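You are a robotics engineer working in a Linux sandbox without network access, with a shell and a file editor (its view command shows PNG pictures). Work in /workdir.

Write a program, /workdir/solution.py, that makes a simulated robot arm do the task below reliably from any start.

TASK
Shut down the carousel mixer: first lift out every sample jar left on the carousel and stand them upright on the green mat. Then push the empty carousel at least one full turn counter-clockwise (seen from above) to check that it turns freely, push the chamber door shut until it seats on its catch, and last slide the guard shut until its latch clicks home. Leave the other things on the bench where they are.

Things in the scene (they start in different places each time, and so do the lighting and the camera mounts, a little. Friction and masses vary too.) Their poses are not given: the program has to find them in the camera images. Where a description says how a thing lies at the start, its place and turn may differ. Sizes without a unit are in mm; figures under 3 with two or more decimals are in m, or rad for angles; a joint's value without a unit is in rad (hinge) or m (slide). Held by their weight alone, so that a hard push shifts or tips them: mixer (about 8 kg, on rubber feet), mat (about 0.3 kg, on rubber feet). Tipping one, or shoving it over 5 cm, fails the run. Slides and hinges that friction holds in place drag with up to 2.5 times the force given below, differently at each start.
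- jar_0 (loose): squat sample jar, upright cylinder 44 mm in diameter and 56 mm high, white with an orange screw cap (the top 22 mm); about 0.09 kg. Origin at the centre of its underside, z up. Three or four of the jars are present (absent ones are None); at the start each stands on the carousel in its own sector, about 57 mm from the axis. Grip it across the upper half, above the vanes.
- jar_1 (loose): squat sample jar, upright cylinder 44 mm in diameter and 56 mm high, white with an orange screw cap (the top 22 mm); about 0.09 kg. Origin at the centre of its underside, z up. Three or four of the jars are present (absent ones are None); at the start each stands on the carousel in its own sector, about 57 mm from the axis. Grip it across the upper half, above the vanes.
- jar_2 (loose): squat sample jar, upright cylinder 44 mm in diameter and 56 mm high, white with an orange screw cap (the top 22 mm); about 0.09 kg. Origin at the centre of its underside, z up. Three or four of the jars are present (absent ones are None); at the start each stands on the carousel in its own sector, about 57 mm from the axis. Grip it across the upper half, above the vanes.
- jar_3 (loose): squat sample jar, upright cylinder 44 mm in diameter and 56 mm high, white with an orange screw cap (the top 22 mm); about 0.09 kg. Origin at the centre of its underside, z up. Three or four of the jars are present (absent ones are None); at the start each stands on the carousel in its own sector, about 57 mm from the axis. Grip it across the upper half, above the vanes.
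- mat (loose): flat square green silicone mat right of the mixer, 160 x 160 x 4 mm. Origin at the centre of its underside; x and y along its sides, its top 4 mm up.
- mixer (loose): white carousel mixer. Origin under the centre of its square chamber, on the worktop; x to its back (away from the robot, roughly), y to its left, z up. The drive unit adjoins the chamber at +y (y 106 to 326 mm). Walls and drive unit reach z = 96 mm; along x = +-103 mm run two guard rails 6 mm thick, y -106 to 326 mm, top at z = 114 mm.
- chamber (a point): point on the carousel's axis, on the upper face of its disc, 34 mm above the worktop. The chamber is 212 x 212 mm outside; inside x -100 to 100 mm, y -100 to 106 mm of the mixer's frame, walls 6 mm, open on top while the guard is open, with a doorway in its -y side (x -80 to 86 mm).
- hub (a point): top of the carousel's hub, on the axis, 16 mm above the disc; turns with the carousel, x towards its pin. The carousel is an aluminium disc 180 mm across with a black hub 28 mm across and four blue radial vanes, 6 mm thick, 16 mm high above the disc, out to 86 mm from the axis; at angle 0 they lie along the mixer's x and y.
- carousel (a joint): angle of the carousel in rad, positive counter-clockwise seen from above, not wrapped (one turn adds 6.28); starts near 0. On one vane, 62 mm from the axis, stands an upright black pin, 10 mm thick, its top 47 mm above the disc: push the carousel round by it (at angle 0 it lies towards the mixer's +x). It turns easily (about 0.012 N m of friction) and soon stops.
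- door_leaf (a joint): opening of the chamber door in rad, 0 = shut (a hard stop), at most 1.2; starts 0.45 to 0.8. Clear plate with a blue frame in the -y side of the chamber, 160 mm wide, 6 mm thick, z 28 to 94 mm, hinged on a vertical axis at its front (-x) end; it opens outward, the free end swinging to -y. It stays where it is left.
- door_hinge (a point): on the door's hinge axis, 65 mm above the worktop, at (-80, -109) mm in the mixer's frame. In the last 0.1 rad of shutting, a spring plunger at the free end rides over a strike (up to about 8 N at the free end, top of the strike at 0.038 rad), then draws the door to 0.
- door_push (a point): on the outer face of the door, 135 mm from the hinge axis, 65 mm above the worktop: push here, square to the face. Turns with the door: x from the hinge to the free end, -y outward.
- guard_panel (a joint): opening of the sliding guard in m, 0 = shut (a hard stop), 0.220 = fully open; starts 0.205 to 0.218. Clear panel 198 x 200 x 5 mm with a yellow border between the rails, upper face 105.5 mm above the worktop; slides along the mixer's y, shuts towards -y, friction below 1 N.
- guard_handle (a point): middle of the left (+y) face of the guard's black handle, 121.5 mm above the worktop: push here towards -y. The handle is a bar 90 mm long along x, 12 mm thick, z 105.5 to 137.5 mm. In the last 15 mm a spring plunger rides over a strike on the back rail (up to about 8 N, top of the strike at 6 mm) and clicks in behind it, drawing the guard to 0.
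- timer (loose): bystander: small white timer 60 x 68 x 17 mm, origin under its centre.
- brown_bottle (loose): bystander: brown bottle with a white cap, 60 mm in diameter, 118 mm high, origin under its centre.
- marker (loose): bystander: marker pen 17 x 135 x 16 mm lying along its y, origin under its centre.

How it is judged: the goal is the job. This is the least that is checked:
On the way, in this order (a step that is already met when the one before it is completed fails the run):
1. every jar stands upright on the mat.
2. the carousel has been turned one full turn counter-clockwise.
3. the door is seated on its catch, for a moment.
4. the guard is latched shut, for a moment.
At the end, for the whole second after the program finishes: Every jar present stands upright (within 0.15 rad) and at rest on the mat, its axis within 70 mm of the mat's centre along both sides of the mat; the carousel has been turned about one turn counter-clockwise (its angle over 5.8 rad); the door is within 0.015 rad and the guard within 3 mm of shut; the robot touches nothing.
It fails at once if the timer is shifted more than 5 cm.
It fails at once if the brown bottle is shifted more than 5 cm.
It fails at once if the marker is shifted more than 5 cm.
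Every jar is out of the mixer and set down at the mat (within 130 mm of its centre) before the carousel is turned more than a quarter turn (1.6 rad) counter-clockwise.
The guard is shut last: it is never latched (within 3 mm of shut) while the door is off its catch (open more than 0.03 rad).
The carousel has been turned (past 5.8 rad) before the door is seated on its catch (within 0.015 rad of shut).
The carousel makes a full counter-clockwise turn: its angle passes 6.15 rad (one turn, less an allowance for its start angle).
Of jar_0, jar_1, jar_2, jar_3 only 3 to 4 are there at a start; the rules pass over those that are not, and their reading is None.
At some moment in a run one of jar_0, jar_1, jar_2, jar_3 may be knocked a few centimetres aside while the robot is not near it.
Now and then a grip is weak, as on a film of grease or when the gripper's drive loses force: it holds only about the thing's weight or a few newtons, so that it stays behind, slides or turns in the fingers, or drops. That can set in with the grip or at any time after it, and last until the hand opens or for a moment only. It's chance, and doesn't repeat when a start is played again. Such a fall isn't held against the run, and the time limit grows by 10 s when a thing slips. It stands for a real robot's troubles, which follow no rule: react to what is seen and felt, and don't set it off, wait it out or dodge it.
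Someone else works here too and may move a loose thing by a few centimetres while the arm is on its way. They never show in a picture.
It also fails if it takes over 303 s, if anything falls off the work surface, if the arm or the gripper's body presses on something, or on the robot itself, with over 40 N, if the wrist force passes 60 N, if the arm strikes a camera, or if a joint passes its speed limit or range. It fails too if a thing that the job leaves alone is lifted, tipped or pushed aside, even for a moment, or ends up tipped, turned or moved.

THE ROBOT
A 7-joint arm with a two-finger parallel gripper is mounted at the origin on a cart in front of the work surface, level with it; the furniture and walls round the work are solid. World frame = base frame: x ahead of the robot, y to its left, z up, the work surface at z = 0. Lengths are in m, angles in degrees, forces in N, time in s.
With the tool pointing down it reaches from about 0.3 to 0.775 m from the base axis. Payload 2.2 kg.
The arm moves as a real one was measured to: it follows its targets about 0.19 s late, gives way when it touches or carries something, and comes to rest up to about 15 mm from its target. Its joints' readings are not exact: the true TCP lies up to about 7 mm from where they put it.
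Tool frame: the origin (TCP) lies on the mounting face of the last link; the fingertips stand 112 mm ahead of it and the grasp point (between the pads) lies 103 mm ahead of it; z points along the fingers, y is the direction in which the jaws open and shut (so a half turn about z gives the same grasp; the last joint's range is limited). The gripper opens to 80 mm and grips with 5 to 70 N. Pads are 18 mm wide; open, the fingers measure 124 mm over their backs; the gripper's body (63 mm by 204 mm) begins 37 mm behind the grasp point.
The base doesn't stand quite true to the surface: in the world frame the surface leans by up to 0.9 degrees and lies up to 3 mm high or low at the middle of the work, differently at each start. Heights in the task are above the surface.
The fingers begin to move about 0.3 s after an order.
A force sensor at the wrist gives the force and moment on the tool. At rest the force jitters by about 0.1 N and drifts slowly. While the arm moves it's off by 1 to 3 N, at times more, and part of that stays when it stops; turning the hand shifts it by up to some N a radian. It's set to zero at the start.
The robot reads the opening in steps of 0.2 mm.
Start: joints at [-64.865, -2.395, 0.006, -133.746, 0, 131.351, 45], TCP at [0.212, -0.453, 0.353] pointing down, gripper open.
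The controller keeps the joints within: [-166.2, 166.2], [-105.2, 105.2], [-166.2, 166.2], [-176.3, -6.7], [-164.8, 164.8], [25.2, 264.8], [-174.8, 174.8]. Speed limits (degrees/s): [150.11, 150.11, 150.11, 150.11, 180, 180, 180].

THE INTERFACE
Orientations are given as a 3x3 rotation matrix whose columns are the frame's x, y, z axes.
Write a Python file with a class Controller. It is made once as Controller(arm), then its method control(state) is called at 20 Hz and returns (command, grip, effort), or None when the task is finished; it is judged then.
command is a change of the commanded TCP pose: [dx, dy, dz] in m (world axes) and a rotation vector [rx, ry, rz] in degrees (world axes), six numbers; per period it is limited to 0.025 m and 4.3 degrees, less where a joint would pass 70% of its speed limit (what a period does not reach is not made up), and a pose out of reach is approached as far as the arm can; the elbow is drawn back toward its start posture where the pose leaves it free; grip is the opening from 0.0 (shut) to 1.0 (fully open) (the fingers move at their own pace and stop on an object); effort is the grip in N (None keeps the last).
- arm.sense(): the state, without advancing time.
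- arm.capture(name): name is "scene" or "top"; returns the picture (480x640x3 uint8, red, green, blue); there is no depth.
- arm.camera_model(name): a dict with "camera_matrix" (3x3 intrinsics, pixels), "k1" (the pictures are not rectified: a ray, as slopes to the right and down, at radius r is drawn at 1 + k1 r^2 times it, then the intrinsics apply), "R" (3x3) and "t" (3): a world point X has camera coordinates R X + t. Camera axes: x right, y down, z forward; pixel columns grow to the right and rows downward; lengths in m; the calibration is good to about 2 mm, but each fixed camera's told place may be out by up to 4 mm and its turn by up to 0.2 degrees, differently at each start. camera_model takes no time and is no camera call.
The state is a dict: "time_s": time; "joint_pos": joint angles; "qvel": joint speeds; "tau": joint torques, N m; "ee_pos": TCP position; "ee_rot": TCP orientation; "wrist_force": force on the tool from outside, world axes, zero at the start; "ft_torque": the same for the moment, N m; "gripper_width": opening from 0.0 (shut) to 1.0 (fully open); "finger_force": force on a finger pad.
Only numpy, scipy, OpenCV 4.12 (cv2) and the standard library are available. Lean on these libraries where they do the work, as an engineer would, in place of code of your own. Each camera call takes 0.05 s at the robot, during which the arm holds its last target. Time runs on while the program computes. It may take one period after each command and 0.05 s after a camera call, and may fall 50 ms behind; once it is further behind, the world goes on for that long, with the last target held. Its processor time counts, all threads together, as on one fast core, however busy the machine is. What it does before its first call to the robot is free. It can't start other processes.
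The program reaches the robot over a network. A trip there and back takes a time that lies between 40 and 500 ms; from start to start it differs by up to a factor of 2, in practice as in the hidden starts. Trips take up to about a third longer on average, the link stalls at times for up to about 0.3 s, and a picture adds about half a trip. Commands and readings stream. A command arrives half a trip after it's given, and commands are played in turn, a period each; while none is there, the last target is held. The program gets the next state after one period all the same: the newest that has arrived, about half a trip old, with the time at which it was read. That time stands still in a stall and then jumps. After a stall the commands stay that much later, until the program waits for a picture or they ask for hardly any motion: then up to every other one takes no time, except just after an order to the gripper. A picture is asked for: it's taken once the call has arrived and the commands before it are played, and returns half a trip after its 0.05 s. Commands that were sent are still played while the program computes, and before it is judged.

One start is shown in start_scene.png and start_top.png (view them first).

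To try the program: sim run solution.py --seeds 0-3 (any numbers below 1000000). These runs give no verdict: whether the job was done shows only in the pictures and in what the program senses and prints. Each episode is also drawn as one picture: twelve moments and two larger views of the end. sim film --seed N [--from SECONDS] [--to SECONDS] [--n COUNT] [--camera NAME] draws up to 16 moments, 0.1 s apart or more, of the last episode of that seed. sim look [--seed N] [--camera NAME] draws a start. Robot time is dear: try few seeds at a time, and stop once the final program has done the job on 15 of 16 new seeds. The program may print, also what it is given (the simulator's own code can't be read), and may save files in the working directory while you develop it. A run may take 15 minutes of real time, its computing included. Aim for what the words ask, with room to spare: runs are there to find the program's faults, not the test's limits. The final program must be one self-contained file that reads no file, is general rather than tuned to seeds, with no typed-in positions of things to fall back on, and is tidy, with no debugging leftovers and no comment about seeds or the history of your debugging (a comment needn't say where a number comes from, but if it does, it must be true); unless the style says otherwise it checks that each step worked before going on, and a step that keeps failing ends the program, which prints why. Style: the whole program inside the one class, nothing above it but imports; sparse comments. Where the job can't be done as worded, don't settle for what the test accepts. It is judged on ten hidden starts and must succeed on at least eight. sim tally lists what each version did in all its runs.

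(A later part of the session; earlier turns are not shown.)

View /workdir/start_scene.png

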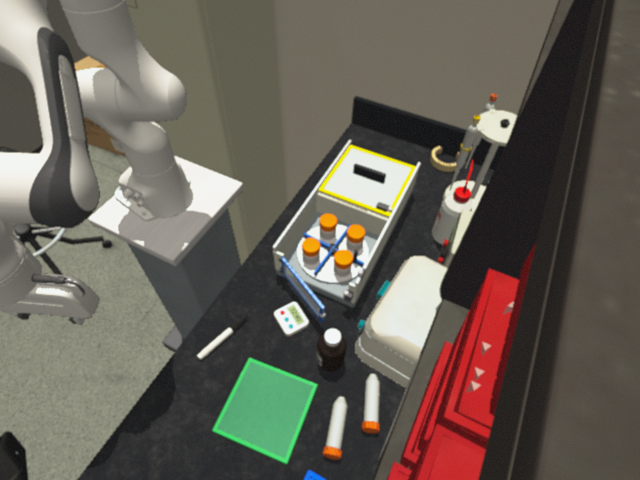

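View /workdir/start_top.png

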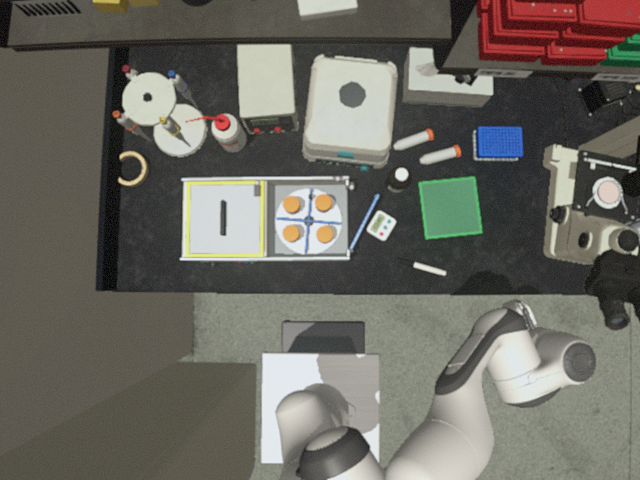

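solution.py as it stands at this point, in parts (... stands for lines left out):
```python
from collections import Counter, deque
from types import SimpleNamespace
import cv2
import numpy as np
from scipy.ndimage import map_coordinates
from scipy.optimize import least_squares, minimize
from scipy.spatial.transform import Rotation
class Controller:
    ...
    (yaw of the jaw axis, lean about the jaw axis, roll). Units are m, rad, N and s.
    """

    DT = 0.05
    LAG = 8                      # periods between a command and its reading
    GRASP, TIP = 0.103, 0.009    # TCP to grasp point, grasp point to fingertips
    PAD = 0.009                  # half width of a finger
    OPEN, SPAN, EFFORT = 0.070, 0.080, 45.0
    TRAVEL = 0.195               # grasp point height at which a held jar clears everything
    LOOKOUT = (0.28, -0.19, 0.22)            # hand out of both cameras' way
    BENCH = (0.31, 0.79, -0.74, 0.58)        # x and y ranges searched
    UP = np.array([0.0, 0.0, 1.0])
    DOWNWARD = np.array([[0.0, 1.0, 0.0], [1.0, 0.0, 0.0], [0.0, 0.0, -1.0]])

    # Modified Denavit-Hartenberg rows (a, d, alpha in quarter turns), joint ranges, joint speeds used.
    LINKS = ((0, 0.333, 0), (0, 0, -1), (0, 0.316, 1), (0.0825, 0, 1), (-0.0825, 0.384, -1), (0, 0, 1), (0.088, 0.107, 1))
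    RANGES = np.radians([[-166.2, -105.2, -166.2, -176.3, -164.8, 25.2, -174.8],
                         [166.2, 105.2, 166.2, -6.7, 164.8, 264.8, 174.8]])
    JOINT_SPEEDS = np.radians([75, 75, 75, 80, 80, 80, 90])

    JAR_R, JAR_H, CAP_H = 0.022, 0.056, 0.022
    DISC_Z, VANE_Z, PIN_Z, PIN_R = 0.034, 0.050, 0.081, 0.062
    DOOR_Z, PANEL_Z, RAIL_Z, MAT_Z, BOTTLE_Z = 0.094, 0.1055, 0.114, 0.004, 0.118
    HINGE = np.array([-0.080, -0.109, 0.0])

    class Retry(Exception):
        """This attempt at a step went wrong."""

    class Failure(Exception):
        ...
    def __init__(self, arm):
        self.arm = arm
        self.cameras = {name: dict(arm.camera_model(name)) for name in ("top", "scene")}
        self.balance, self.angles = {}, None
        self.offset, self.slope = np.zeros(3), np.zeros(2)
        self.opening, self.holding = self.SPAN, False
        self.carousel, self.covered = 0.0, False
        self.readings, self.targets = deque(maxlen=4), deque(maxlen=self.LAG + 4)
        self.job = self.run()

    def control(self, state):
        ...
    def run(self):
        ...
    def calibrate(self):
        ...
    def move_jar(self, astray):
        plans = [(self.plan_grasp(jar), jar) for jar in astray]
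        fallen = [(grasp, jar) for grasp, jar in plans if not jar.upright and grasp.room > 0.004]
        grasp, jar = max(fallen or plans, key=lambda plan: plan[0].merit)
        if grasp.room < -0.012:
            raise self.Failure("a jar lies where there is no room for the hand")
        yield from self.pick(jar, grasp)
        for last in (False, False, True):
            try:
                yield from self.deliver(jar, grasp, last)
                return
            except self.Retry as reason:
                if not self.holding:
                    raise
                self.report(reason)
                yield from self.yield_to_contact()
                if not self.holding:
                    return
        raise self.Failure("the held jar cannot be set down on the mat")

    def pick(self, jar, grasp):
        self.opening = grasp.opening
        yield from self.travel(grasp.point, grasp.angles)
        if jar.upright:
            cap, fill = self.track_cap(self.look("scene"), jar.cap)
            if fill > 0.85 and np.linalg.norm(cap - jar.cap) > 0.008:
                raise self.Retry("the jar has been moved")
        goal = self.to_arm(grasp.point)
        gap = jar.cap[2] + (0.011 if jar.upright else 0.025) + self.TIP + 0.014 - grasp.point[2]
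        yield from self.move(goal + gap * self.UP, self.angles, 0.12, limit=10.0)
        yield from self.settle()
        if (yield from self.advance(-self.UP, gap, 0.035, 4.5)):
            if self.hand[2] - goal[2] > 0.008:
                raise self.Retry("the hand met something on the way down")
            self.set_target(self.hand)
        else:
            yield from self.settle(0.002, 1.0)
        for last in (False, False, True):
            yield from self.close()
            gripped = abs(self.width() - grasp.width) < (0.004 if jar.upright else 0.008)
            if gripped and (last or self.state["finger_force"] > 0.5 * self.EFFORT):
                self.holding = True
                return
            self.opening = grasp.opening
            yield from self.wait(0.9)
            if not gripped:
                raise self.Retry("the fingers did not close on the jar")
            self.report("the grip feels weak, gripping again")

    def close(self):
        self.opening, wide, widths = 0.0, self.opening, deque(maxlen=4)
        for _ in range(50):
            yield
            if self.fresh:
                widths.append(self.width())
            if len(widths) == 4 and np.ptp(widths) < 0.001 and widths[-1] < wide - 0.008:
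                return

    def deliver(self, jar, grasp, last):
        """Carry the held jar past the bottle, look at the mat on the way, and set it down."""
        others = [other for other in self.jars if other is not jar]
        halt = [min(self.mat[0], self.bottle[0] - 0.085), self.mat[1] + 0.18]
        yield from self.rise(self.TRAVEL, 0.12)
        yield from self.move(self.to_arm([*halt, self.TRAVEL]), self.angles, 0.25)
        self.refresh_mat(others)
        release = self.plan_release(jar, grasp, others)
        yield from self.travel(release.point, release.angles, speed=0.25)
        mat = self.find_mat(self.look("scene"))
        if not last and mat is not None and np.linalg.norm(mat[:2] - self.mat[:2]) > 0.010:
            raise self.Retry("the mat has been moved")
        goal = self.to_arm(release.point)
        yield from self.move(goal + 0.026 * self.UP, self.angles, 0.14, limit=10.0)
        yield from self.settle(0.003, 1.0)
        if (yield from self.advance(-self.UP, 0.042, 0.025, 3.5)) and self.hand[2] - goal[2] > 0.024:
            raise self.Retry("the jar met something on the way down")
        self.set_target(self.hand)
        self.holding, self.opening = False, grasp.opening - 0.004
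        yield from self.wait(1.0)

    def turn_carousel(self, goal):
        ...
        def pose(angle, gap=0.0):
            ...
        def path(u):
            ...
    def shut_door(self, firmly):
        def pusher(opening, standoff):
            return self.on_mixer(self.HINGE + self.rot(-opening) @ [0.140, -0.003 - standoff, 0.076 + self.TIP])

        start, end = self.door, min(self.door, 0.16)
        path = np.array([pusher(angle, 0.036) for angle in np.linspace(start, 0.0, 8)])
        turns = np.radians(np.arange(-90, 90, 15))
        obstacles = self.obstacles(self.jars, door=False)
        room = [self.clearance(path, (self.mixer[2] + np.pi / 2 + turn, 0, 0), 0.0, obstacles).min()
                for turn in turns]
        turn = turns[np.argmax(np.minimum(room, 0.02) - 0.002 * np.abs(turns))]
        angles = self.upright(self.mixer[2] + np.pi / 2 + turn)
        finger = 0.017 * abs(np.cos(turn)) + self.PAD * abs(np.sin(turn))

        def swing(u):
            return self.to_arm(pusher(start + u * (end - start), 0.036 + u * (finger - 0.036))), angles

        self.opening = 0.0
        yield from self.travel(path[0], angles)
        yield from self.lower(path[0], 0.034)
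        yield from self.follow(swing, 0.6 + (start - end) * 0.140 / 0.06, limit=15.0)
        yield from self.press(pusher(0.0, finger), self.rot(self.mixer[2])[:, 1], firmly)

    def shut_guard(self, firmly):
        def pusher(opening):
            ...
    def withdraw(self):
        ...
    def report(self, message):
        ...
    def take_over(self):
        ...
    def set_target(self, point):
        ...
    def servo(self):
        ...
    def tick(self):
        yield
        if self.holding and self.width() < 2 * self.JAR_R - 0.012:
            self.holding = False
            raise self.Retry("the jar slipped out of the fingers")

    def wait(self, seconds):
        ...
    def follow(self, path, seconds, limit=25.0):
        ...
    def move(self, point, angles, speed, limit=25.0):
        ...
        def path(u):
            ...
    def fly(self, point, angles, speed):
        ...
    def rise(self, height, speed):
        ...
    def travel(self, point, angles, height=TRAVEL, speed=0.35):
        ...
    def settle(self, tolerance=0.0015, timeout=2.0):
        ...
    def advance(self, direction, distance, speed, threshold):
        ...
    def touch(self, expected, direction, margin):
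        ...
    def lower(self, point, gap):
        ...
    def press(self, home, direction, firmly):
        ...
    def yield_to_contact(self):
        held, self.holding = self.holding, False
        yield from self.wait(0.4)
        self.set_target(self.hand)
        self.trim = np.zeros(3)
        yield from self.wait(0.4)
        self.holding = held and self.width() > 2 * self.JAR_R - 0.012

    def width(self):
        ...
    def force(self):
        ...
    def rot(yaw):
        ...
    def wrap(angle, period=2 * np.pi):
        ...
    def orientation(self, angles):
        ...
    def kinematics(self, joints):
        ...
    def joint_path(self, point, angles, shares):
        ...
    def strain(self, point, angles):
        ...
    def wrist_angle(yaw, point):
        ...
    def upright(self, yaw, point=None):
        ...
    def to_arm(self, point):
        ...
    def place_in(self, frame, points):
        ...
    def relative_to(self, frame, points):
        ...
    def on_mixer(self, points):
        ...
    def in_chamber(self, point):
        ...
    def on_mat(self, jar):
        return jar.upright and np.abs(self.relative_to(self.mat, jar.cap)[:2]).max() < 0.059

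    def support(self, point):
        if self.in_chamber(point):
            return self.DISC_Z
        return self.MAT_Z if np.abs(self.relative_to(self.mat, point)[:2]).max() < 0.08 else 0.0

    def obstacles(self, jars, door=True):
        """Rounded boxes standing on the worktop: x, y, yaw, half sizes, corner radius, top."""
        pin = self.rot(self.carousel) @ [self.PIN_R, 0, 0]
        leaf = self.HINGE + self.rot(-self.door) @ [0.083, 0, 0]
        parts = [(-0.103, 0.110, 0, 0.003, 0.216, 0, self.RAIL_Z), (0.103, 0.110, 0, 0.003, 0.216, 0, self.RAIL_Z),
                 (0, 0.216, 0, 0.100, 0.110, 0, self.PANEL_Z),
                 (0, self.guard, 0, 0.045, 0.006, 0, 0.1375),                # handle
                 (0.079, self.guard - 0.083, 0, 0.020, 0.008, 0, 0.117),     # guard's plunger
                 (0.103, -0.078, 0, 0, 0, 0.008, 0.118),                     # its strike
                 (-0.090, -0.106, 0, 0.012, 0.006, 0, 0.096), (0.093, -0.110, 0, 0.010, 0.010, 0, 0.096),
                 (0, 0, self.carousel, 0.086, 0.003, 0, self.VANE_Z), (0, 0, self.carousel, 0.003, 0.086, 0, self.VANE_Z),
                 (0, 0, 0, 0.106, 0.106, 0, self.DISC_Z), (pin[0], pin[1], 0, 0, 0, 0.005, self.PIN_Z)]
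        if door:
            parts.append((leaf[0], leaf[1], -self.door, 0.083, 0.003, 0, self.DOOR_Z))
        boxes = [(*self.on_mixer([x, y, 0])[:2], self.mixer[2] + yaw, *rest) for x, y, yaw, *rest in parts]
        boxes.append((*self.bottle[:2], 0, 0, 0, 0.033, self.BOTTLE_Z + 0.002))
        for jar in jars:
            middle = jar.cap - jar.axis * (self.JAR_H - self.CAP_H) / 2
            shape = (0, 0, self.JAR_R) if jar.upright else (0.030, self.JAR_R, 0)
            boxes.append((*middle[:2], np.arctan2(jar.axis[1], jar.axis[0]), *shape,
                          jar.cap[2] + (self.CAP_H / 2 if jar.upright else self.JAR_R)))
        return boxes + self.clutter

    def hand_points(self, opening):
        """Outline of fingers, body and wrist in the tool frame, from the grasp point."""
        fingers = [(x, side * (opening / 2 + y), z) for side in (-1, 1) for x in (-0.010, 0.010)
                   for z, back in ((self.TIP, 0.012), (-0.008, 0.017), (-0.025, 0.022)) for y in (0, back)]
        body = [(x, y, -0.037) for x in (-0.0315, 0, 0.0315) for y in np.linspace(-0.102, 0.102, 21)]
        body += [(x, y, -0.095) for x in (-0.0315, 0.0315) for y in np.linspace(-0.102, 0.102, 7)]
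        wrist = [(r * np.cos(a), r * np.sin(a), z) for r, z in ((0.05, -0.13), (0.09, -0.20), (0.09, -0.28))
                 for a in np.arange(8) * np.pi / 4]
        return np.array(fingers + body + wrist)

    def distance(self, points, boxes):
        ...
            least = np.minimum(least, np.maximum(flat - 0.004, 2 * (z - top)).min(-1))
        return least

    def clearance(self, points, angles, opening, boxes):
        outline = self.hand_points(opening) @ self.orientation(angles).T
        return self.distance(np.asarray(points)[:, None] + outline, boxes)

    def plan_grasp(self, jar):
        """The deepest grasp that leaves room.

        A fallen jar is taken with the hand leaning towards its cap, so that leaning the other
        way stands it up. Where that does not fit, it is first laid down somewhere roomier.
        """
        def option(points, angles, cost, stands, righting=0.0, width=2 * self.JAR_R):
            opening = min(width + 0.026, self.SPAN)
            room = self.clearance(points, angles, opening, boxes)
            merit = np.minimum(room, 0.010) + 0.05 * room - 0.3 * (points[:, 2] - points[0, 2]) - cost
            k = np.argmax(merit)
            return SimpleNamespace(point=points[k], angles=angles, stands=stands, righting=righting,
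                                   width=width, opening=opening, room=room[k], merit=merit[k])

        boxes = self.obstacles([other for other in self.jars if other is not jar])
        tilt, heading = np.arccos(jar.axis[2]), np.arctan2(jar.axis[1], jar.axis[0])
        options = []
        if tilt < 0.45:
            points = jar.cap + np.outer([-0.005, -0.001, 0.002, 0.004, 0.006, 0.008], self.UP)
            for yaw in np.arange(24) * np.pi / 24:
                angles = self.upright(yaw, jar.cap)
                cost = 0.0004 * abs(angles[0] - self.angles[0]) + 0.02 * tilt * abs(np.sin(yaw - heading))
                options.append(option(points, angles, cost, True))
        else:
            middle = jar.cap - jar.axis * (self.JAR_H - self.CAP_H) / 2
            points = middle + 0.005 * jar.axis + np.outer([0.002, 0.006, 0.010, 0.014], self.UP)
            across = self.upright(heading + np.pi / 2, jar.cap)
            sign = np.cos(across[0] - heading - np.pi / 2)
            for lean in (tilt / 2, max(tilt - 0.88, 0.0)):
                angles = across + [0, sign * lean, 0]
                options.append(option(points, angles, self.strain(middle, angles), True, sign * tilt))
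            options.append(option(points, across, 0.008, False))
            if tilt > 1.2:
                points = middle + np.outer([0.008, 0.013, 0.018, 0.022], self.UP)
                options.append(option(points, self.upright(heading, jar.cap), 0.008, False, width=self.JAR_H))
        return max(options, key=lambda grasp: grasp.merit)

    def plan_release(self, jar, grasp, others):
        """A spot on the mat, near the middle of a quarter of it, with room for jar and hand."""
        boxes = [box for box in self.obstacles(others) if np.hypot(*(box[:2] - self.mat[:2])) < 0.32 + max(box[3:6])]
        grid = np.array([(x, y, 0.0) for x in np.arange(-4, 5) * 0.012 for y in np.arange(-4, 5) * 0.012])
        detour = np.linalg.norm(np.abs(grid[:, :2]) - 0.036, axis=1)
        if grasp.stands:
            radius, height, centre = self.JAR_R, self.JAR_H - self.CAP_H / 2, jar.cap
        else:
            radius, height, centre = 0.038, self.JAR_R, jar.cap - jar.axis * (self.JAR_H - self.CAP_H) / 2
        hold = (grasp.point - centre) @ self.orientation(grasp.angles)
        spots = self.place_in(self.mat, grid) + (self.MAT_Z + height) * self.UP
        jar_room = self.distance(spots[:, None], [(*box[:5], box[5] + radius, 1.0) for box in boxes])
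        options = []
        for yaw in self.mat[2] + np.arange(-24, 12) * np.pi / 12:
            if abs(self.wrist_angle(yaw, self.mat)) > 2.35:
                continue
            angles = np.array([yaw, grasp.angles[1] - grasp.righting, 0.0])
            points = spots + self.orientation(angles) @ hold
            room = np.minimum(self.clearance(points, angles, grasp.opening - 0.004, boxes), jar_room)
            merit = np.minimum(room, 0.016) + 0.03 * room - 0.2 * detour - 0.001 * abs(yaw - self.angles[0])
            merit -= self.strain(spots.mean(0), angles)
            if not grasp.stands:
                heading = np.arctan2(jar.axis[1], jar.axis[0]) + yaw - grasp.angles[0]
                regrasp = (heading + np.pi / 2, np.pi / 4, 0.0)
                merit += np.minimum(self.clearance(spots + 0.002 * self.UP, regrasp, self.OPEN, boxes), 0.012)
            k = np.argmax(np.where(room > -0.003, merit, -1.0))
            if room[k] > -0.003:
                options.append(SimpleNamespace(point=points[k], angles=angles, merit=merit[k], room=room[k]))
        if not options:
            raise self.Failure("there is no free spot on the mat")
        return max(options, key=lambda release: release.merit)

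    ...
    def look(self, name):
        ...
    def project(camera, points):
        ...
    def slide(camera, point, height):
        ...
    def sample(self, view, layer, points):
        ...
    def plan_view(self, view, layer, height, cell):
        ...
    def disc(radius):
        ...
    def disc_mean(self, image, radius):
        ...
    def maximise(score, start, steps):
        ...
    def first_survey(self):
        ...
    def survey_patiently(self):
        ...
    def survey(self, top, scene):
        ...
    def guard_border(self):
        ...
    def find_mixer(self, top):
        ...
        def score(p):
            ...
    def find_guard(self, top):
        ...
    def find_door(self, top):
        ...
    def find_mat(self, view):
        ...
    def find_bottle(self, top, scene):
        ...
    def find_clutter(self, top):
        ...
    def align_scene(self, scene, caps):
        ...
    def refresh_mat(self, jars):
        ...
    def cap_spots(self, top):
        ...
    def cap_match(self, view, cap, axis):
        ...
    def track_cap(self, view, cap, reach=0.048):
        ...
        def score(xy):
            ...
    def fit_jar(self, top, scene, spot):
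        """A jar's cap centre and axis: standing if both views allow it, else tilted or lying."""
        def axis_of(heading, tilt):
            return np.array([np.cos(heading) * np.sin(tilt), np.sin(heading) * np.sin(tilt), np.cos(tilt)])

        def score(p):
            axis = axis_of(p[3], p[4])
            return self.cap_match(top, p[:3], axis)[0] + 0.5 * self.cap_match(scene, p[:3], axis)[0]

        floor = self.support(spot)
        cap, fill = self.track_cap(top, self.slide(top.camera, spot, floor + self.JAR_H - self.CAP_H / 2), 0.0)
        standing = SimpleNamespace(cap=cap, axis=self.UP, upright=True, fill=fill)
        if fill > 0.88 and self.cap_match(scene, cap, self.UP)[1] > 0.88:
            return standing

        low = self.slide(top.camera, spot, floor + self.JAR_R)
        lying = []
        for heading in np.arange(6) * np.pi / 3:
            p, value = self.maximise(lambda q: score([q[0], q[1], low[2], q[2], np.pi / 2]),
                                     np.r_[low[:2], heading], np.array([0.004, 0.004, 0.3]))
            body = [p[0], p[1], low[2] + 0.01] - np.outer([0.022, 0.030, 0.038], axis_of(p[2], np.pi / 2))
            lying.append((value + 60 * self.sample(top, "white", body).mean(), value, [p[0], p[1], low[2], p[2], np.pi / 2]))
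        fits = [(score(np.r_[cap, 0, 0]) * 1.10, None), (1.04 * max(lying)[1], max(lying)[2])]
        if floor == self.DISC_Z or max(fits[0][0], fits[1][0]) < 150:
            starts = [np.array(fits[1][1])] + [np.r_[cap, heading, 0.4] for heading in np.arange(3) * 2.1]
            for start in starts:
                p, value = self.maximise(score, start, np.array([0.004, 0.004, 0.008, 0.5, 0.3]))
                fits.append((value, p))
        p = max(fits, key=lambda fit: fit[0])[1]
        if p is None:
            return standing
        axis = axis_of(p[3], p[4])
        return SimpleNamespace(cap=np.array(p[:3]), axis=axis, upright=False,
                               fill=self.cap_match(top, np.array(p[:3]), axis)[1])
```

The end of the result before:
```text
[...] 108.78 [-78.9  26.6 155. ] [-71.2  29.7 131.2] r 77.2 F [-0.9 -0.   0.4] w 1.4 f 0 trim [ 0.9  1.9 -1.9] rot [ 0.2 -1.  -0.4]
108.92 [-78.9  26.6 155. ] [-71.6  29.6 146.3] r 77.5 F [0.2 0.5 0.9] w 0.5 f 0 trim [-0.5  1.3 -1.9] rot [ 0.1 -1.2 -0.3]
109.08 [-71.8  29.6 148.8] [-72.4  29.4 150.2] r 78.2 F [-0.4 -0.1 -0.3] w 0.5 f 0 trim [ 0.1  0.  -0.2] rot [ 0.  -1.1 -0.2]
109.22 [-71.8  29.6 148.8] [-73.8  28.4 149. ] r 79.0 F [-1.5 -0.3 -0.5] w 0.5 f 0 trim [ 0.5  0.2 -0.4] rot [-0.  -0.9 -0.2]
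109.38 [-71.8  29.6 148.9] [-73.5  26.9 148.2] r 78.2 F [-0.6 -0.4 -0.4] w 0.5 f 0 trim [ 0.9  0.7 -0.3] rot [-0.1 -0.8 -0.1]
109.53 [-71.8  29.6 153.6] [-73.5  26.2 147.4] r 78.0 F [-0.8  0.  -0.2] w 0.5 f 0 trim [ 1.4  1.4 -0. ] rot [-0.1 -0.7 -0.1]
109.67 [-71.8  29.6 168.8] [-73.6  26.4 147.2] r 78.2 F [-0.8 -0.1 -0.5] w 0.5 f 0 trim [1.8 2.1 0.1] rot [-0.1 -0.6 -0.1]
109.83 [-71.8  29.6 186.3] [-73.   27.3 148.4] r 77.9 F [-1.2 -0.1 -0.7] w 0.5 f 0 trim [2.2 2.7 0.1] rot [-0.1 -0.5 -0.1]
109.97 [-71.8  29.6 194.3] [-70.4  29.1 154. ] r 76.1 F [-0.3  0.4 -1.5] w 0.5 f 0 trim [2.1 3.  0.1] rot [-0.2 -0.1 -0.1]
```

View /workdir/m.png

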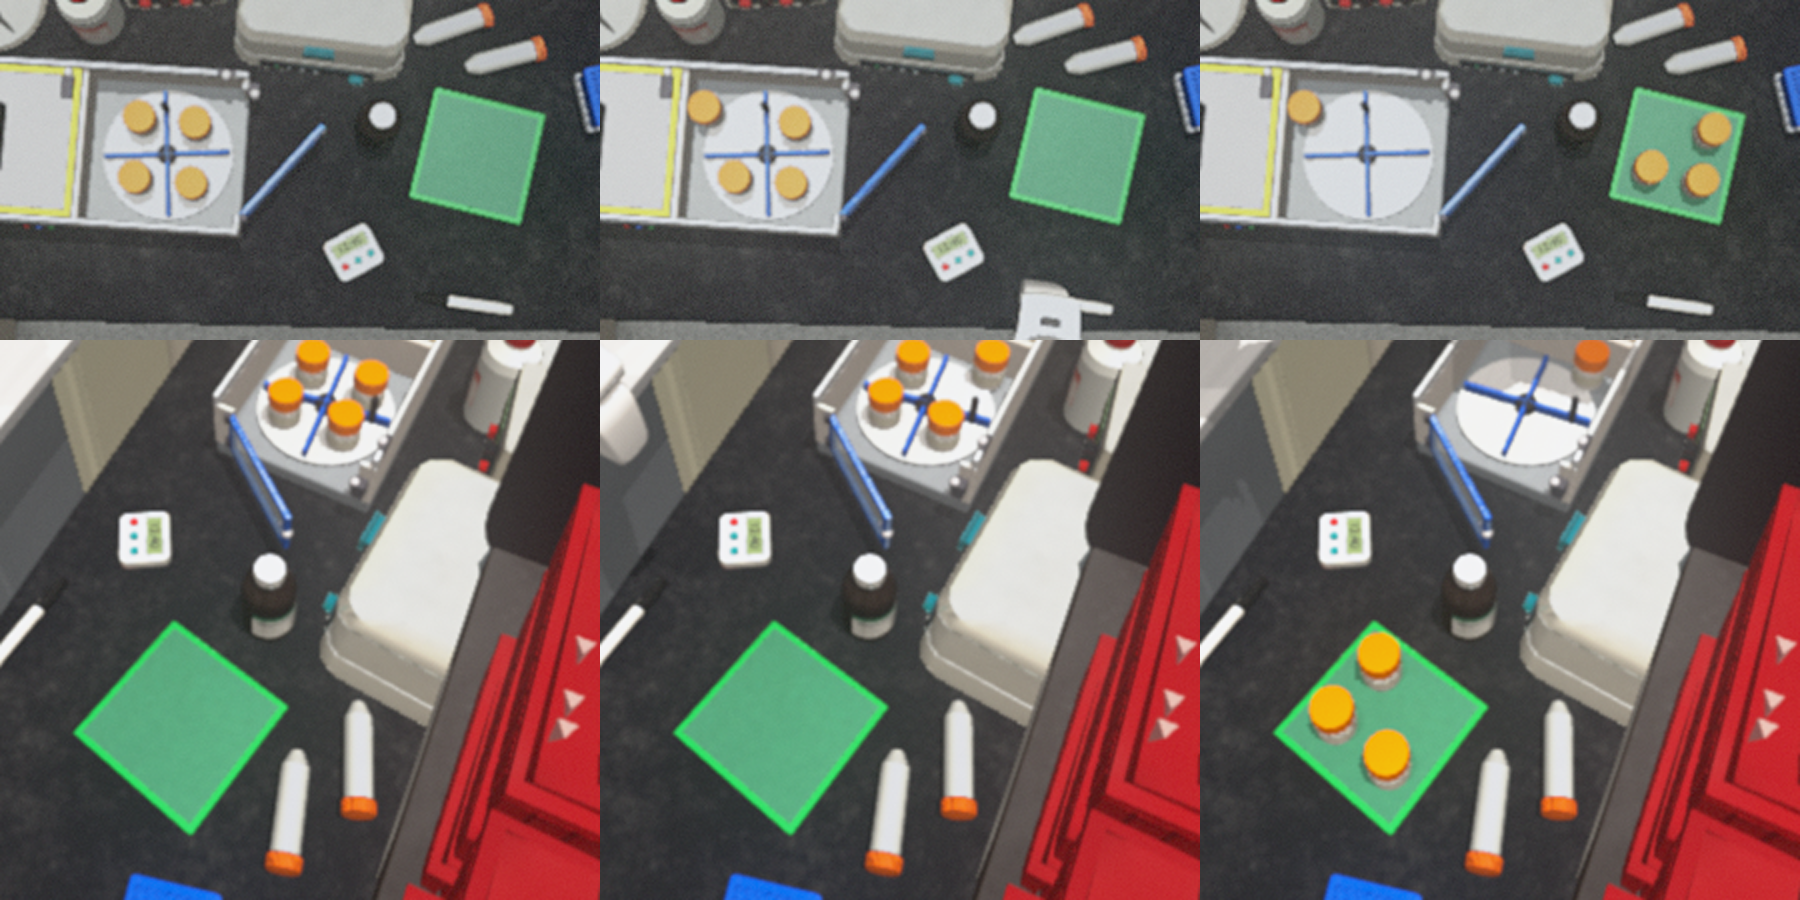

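```bash
cd /workdir; python3 - <<'E'
s=open('solution.py').read()
def between(a,b,new):
    global s
    i=s.index(a);j=s.index(b,i);s=s[:i]+new+s[j:]
def rep(a,b):
    global s
    assert a in s,a
    s=s.replace(a,b)
between('    def plan_grasp','    def plan_release','''    def plan_grasp(self, jar):
        boxes = self.obstacles([other for other in self.jars if other is not jar], jar.cap)
        if jar.axis[2] < 0.9:
            return self.best(self.fallen_grasps(jar, boxes))
        grasp = self.best(self.plain_grasps(jar, boxes))
        return grasp if grasp.room > 0.002 else self.best(self.cramped_grasps(jar, boxes))

    @staticmethod
    def best(options):
        return max(options, key=lambda option: option.merit)

    def rate_grasp(self, points, angles, boxes, cost, width=2 * JAR_R, gaps=0.026, **traits):
        """The best of the grasp points: roomy, deep, and unlike a grasp that has failed."""
        opening = min(width + gaps, self.SPAN)
        room = self.clearance(points, angles, opening, boxes)
        worth = [-0.05, -0.002, 0.002, 0.002] if traits.get("cramped") else [-0.05, -0.002, 0.010, 0.012]
        merit = np.interp(room, [-0.05, -0.002, 0.010, 0.05], worth) - 0.3 * (points[:, 2] - points[:, 2].min()) - cost
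        for failed in self.failed_grasps:
            if abs(self.wrap(failed.angles[0] - angles[0], np.pi)) < 0.1:
                merit -= 0.003 * (np.linalg.norm((points - failed.point)[:, :2], axis=1) < 0.005)
        k = np.argmax(merit)
        return SimpleNamespace(point=points[k], angles=angles, width=width, opening=opening, room=room[k],
                               merit=merit[k], **{"stands": True, "righting": 0.0, "cramped": False, **traits})

    def plain_grasps(self, jar, boxes):
        points = jar.cap + np.outer([-0.005, -0.001, 0.002, 0.004, 0.006, 0.008], self.UP)
        for yaw in np.arange(24) * np.pi / 24:
            angles = self.upright(yaw, jar.cap)
            tilt_across_jaws = abs(self.rot(yaw)[:, 1] @ jar.axis)
            yield self.rate_grasp(points, angles, boxes, 0.0004 * abs(angles[0] - self.angles[0]) + 0.02 * tilt_across_jaws)

    def cramped_grasps(self, jar, boxes):
        """By a wall: one finger close to the jar, and if need be a pinch off the jar's diameter."""
        for aside in (0.0, 0.006, 0.011, 0.015, 0.019, 0.022):
            width = 2 * np.sqrt(self.JAR_R ** 2 - max(aside - self.PAD, 0.0) ** 2)
            shifts = np.array([(along, side * aside, z) for along in (-0.003, 0.003) for side in (-1, 1)
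                               for z in (0.002, 0.006, 0.009, 0.012)])
            cost = 0.006 + 0.15 * aside + 0.25 * max(aside - 0.012, 0.0)
            for yaw in np.arange(24) * np.pi / 24:
                yield self.rate_grasp(jar.cap + shifts @ self.rot(yaw).T, self.upright(yaw, jar.cap), boxes, cost,
                                      width, 0.015, cramped=True)

    def fallen_grasps(self, jar, boxes):
        """Lean towards the cap, so that leaning back stands the jar up; or just carry it somewhere roomier."""
        tilt, heading = np.arccos(jar.axis[2]), np.arctan2(jar.axis[1], jar.axis[0])
        middle = jar.cap - jar.axis * (self.JAR_H - self.CAP_H) / 2
        points = middle + 0.005 * jar.axis + np.outer([0.002, 0.006, 0.010, 0.014], self.UP)
        across = self.upright(heading + np.pi / 2, jar.cap)
        sign = np.cos(across[0] - heading - np.pi / 2)
        for lean in (tilt / 2, max(tilt - 0.88, 0.0)):
            angles = across + [0, sign * lean, 0]
            yield self.rate_grasp(points, angles, boxes, self.strain(middle, angles), righting=sign * tilt)
        yield self.rate_grasp(points, across, boxes, 0.008, stands=False)
        along = self.upright(heading, jar.cap)
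        if tilt > 1.2:
            points = middle + np.outer([0.008, 0.013, 0.018, 0.022, 0.025], self.UP)
            yield self.rate_grasp(points, along, boxes, 0.008, self.JAR_H, stands=False)

''')
rep("        along = self.upright(heading, jar.cap)\n","")
rep("self.rate_grasp(points, along, boxes","self.rate_grasp(points, self.upright(heading, jar.cap), boxes")
rep("boxes = [box for box in self.obstacles(others) if np.hypot(*(box[:2] - self.mat[:2])) < 0.32 + max(box[3:6])]","boxes = self.obstacles(others, self.mat)")
rep("def obstacles(self, jars, door=True):","def obstacles(self, jars, near, door=True):")
rep("self.obstacles(self.jars, door=False)","self.obstacles(self.jars, path[0], door=False)")
rep("        return boxes + self.clutter","        return [box for box in boxes + self.clutter if np.hypot(*(box[:2] - near[:2])) < 0.3 + max(box[3:6])]")
rep("parts = [(-0.103, 0.110, 0, 0.003, 0.216, 0, self.RAIL_Z), (0.103, 0.110, 0, 0.003, 0.216, 0, self.RAIL_Z),",
"parts = [(-0.115, 0.110, 0, 0.015, 0.216, 0, self.RAIL_Z),           # rails, thickened outward\n                 (0.115, 0.110, 0, 0.015, 0.216, 0, self.RAIL_Z),")
rep("(0, 0.216, 0, 0.100, 0.110, 0, self.PANEL_Z),","(0, 0.216, 0, 0.100, 0.110, 0, 0.096), (0, self.guard, 0, 0.100, 0.100, 0, self.PANEL_Z),")
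between("        fingers = [(x, side","        body = [",'''        taper = ((self.TIP, 0.012), (0.001, 0.014), (-0.008, 0.017), (-0.016, 0.0195), (-0.025, 0.022))
        fingers = [(x, side * (opening / 2 + y), z) for side in (-1, 1) for x in (-0.010, 0.0, 0.010)
                   for z, y in taper + ((self.TIP, 0.0),)]
''')
rep("        hold = (grasp.point - centre) @ self.orientation(grasp.angles)\n","        hold = (grasp.point - centre) @ self.orientation(grasp.angles) * [1, 0, 1]\n")
rep("        return max(options, key=lambda release: release.merit)","        return self.best(options)")
rep('''            return self.DISC_Z
''','''            return self.DISC_Z if np.linalg.norm((point - self.mixer)[:2]) < 0.093 else self.FLOOR_Z
''')
rep("DISC_Z, VANE_Z, PIN_Z, PIN_R = 0.034,","FLOOR_Z, DISC_Z, VANE_Z, PIN_Z, PIN_R = 0.028, 0.034,")
rep("if floor == self.DISC_Z or","if self.in_chamber(spot) or")
rep("        self.carousel, self.covered = 0.0, False\n","        self.carousel, self.covered, self.failed_grasps = 0.0, False, []\n")
rep("        yield from self.pick(jar, grasp)\n","        self.failed_grasps.append(grasp)\n        yield from self.pick(jar, grasp)\n        self.failed_grasps.pop()\n")
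between("        gap = jar.cap[2] + (0.011","            if self.hand[2] - goal[2] > 0.008",'''        above = jar.cap[2] + (0.025 if jar.upright else 0.039)
        if self.in_chamber(jar.cap) and grasp.room < 0.004:
            above = self.RAIL_Z + 0.005
        gap = above + self.TIP - grasp.point[2]
        yield from self.move(goal + gap * self.UP, self.angles, 0.12, limit=10.0)
        yield from self.settle()
        if (yield from self.advance(-self.UP, gap, *((0.014, 8.0) if grasp.room < 0.004 else (0.035, 4.5)))):
''')
rep("(0.004 if jar.upright else 0.008)","(0.004 if jar.upright and not grasp.cramped else 0.009)")
rep("self.width() < 2 * self.JAR_R - 0.012","self.width() < self.EMPTY")
rep("self.width() > 2 * self.JAR_R - 0.012","self.width() > self.EMPTY")
rep("    OPEN, SPAN, EFFORT = 0.070, 0.080, 45.0\n","    OPEN, SPAN, EFFORT = 0.070, 0.080, 45.0\n    EMPTY = 0.025                # fingers closer than this hold no jar\n")
rep("self.holding, self.opening = False, grasp.opening - 0.004","self.holding, self.opening = False, release.opening")
rep("self.clearance(points, angles, grasp.opening - 0.004, boxes)","self.clearance(points, angles, opening, boxes)")
rep("        options = []\n        for yaw in self.mat[2]","        opening, options = max(grasp.width, 2 * self.JAR_R) + 0.022, []\n        for yaw in self.mat[2]")
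rep("SimpleNamespace(point=points[k], angles=angles, merit=merit[k], room=room[k])","SimpleNamespace(point=points[k], angles=angles, opening=opening, merit=merit[k], room=room[k])")
rep("widths[-1] < wide - 0.008","widths[-1] < wide - 0.004")
open('solution.py','w').write(s)
w=open('wrap.txt').read().replace("g.stands,j.axis)","g.stands,j.axis,'cr',g.cramped,'w %.3f'%g.width,(g.point-j.cap)@s.orientation(g.angles))")
open('wrap.txt','w').write(w)
E
cat > pg.py <<'E'
import numpy as np,pickle,time
from solution import Controller
from types import SimpleNamespace as N
np.set_printoptions(precision=1,suppress=True)
class A:
    def __init__(s,d): s.d=d
    def capture(s,n): return s.d[n][0]
    def camera_model(s,n): return s.d[n+'_m']
d=pickle.load(open('data/p06.pkl','rb'));c=Controller(A(d));c.state=d['st'];c.hand=d['st']['ee_pos'];c.take_over();c.first_survey()
for x,y in [(40,40),(20,84),(45,84),(53,84),(62,84),(70,84),(78,84),(78,70),(78,55),(78,30),(-78,84),(-60,84),(-78,60),(78,-78),(-78,-78),(78,-60),(60,-90),(0,-100)]:
    p=c.on_mixer([x/1e3,y/1e3,0]);p[2]=c.support(p)+.045;j=N(cap=p,axis=c.UP,upright=True);c.jars=[j];t=time.time();g=c.plan_grasp(j)
    print(x,y,g.cramped,'room %.1f yaw %.0f tip %.0f'%(g.room*1e3,np.degrees(c.wrap(g.angles[0]-c.mixer[2],np.pi)),g.point[2]*1e3-9),(g.point-p)@c.orientation(g.angles)*1e3,'%.2f'%(time.time()-t))
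E
python3 pg.py
```

```text
40 40 False room 10.0 yaw 48 tip 76 [ 0.  0. -6.] 0.04
20 84 False room 5.5 yaw 3 tip 74 [ 0.  0. -4.] 0.04
45 84 True room 2.1 yaw 3 tip 70 [ 0. -3. -6.] 0.35
53 84 True room -4.0 yaw -20 tip 66 [-6. -3. -2.] 0.36
62 84 True room -2.0 yaw -35 tip 70 [-19.  -3.  -6.] 0.35
70 84 True room -4.0 yaw -42 tip 66 [-22.   3.  -2.] 0.39
78 84 True room -6.1 yaw -50 tip 66 [-22.   3.  -2.] 0.39
78 70 True room -2.0 yaw -65 tip 70 [-19.   3.  -6.] 0.38
78 55 True room -2.0 yaw -87 tip 70 [-0.  3. -6.] 0.34
78 30 False room 4.9 yaw -87 tip 76 [ 0.  0. -6.] 0.04
-78 84 True room -6.9 yaw 48 tip 66 [22.  3. -2.] 0.36
-60 84 True room -1.3 yaw 33 tip 70 [-19.   3.  -6.] 0.34
-78 60 True room -2.0 yaw -87 tip 70 [-0.  3. -6.] 0.34
78 -78 True room -1.7 yaw 85 tip 73 [-6. -3. -9.] 0.39
-78 -78 True room 1.8 yaw -65 tip 70 [15.  3. -6.] 0.34
78 -60 True room 2.0 yaw 78 tip 73 [-6. -3. -9.] 0.41
60 -90 True room 8.5 yaw -80 tip 66 [-11.  -3.  -2.] 0.36
0 -100 False room 16.9 yaw -65 tip 59 [0. 0. 5.] 0.04
```

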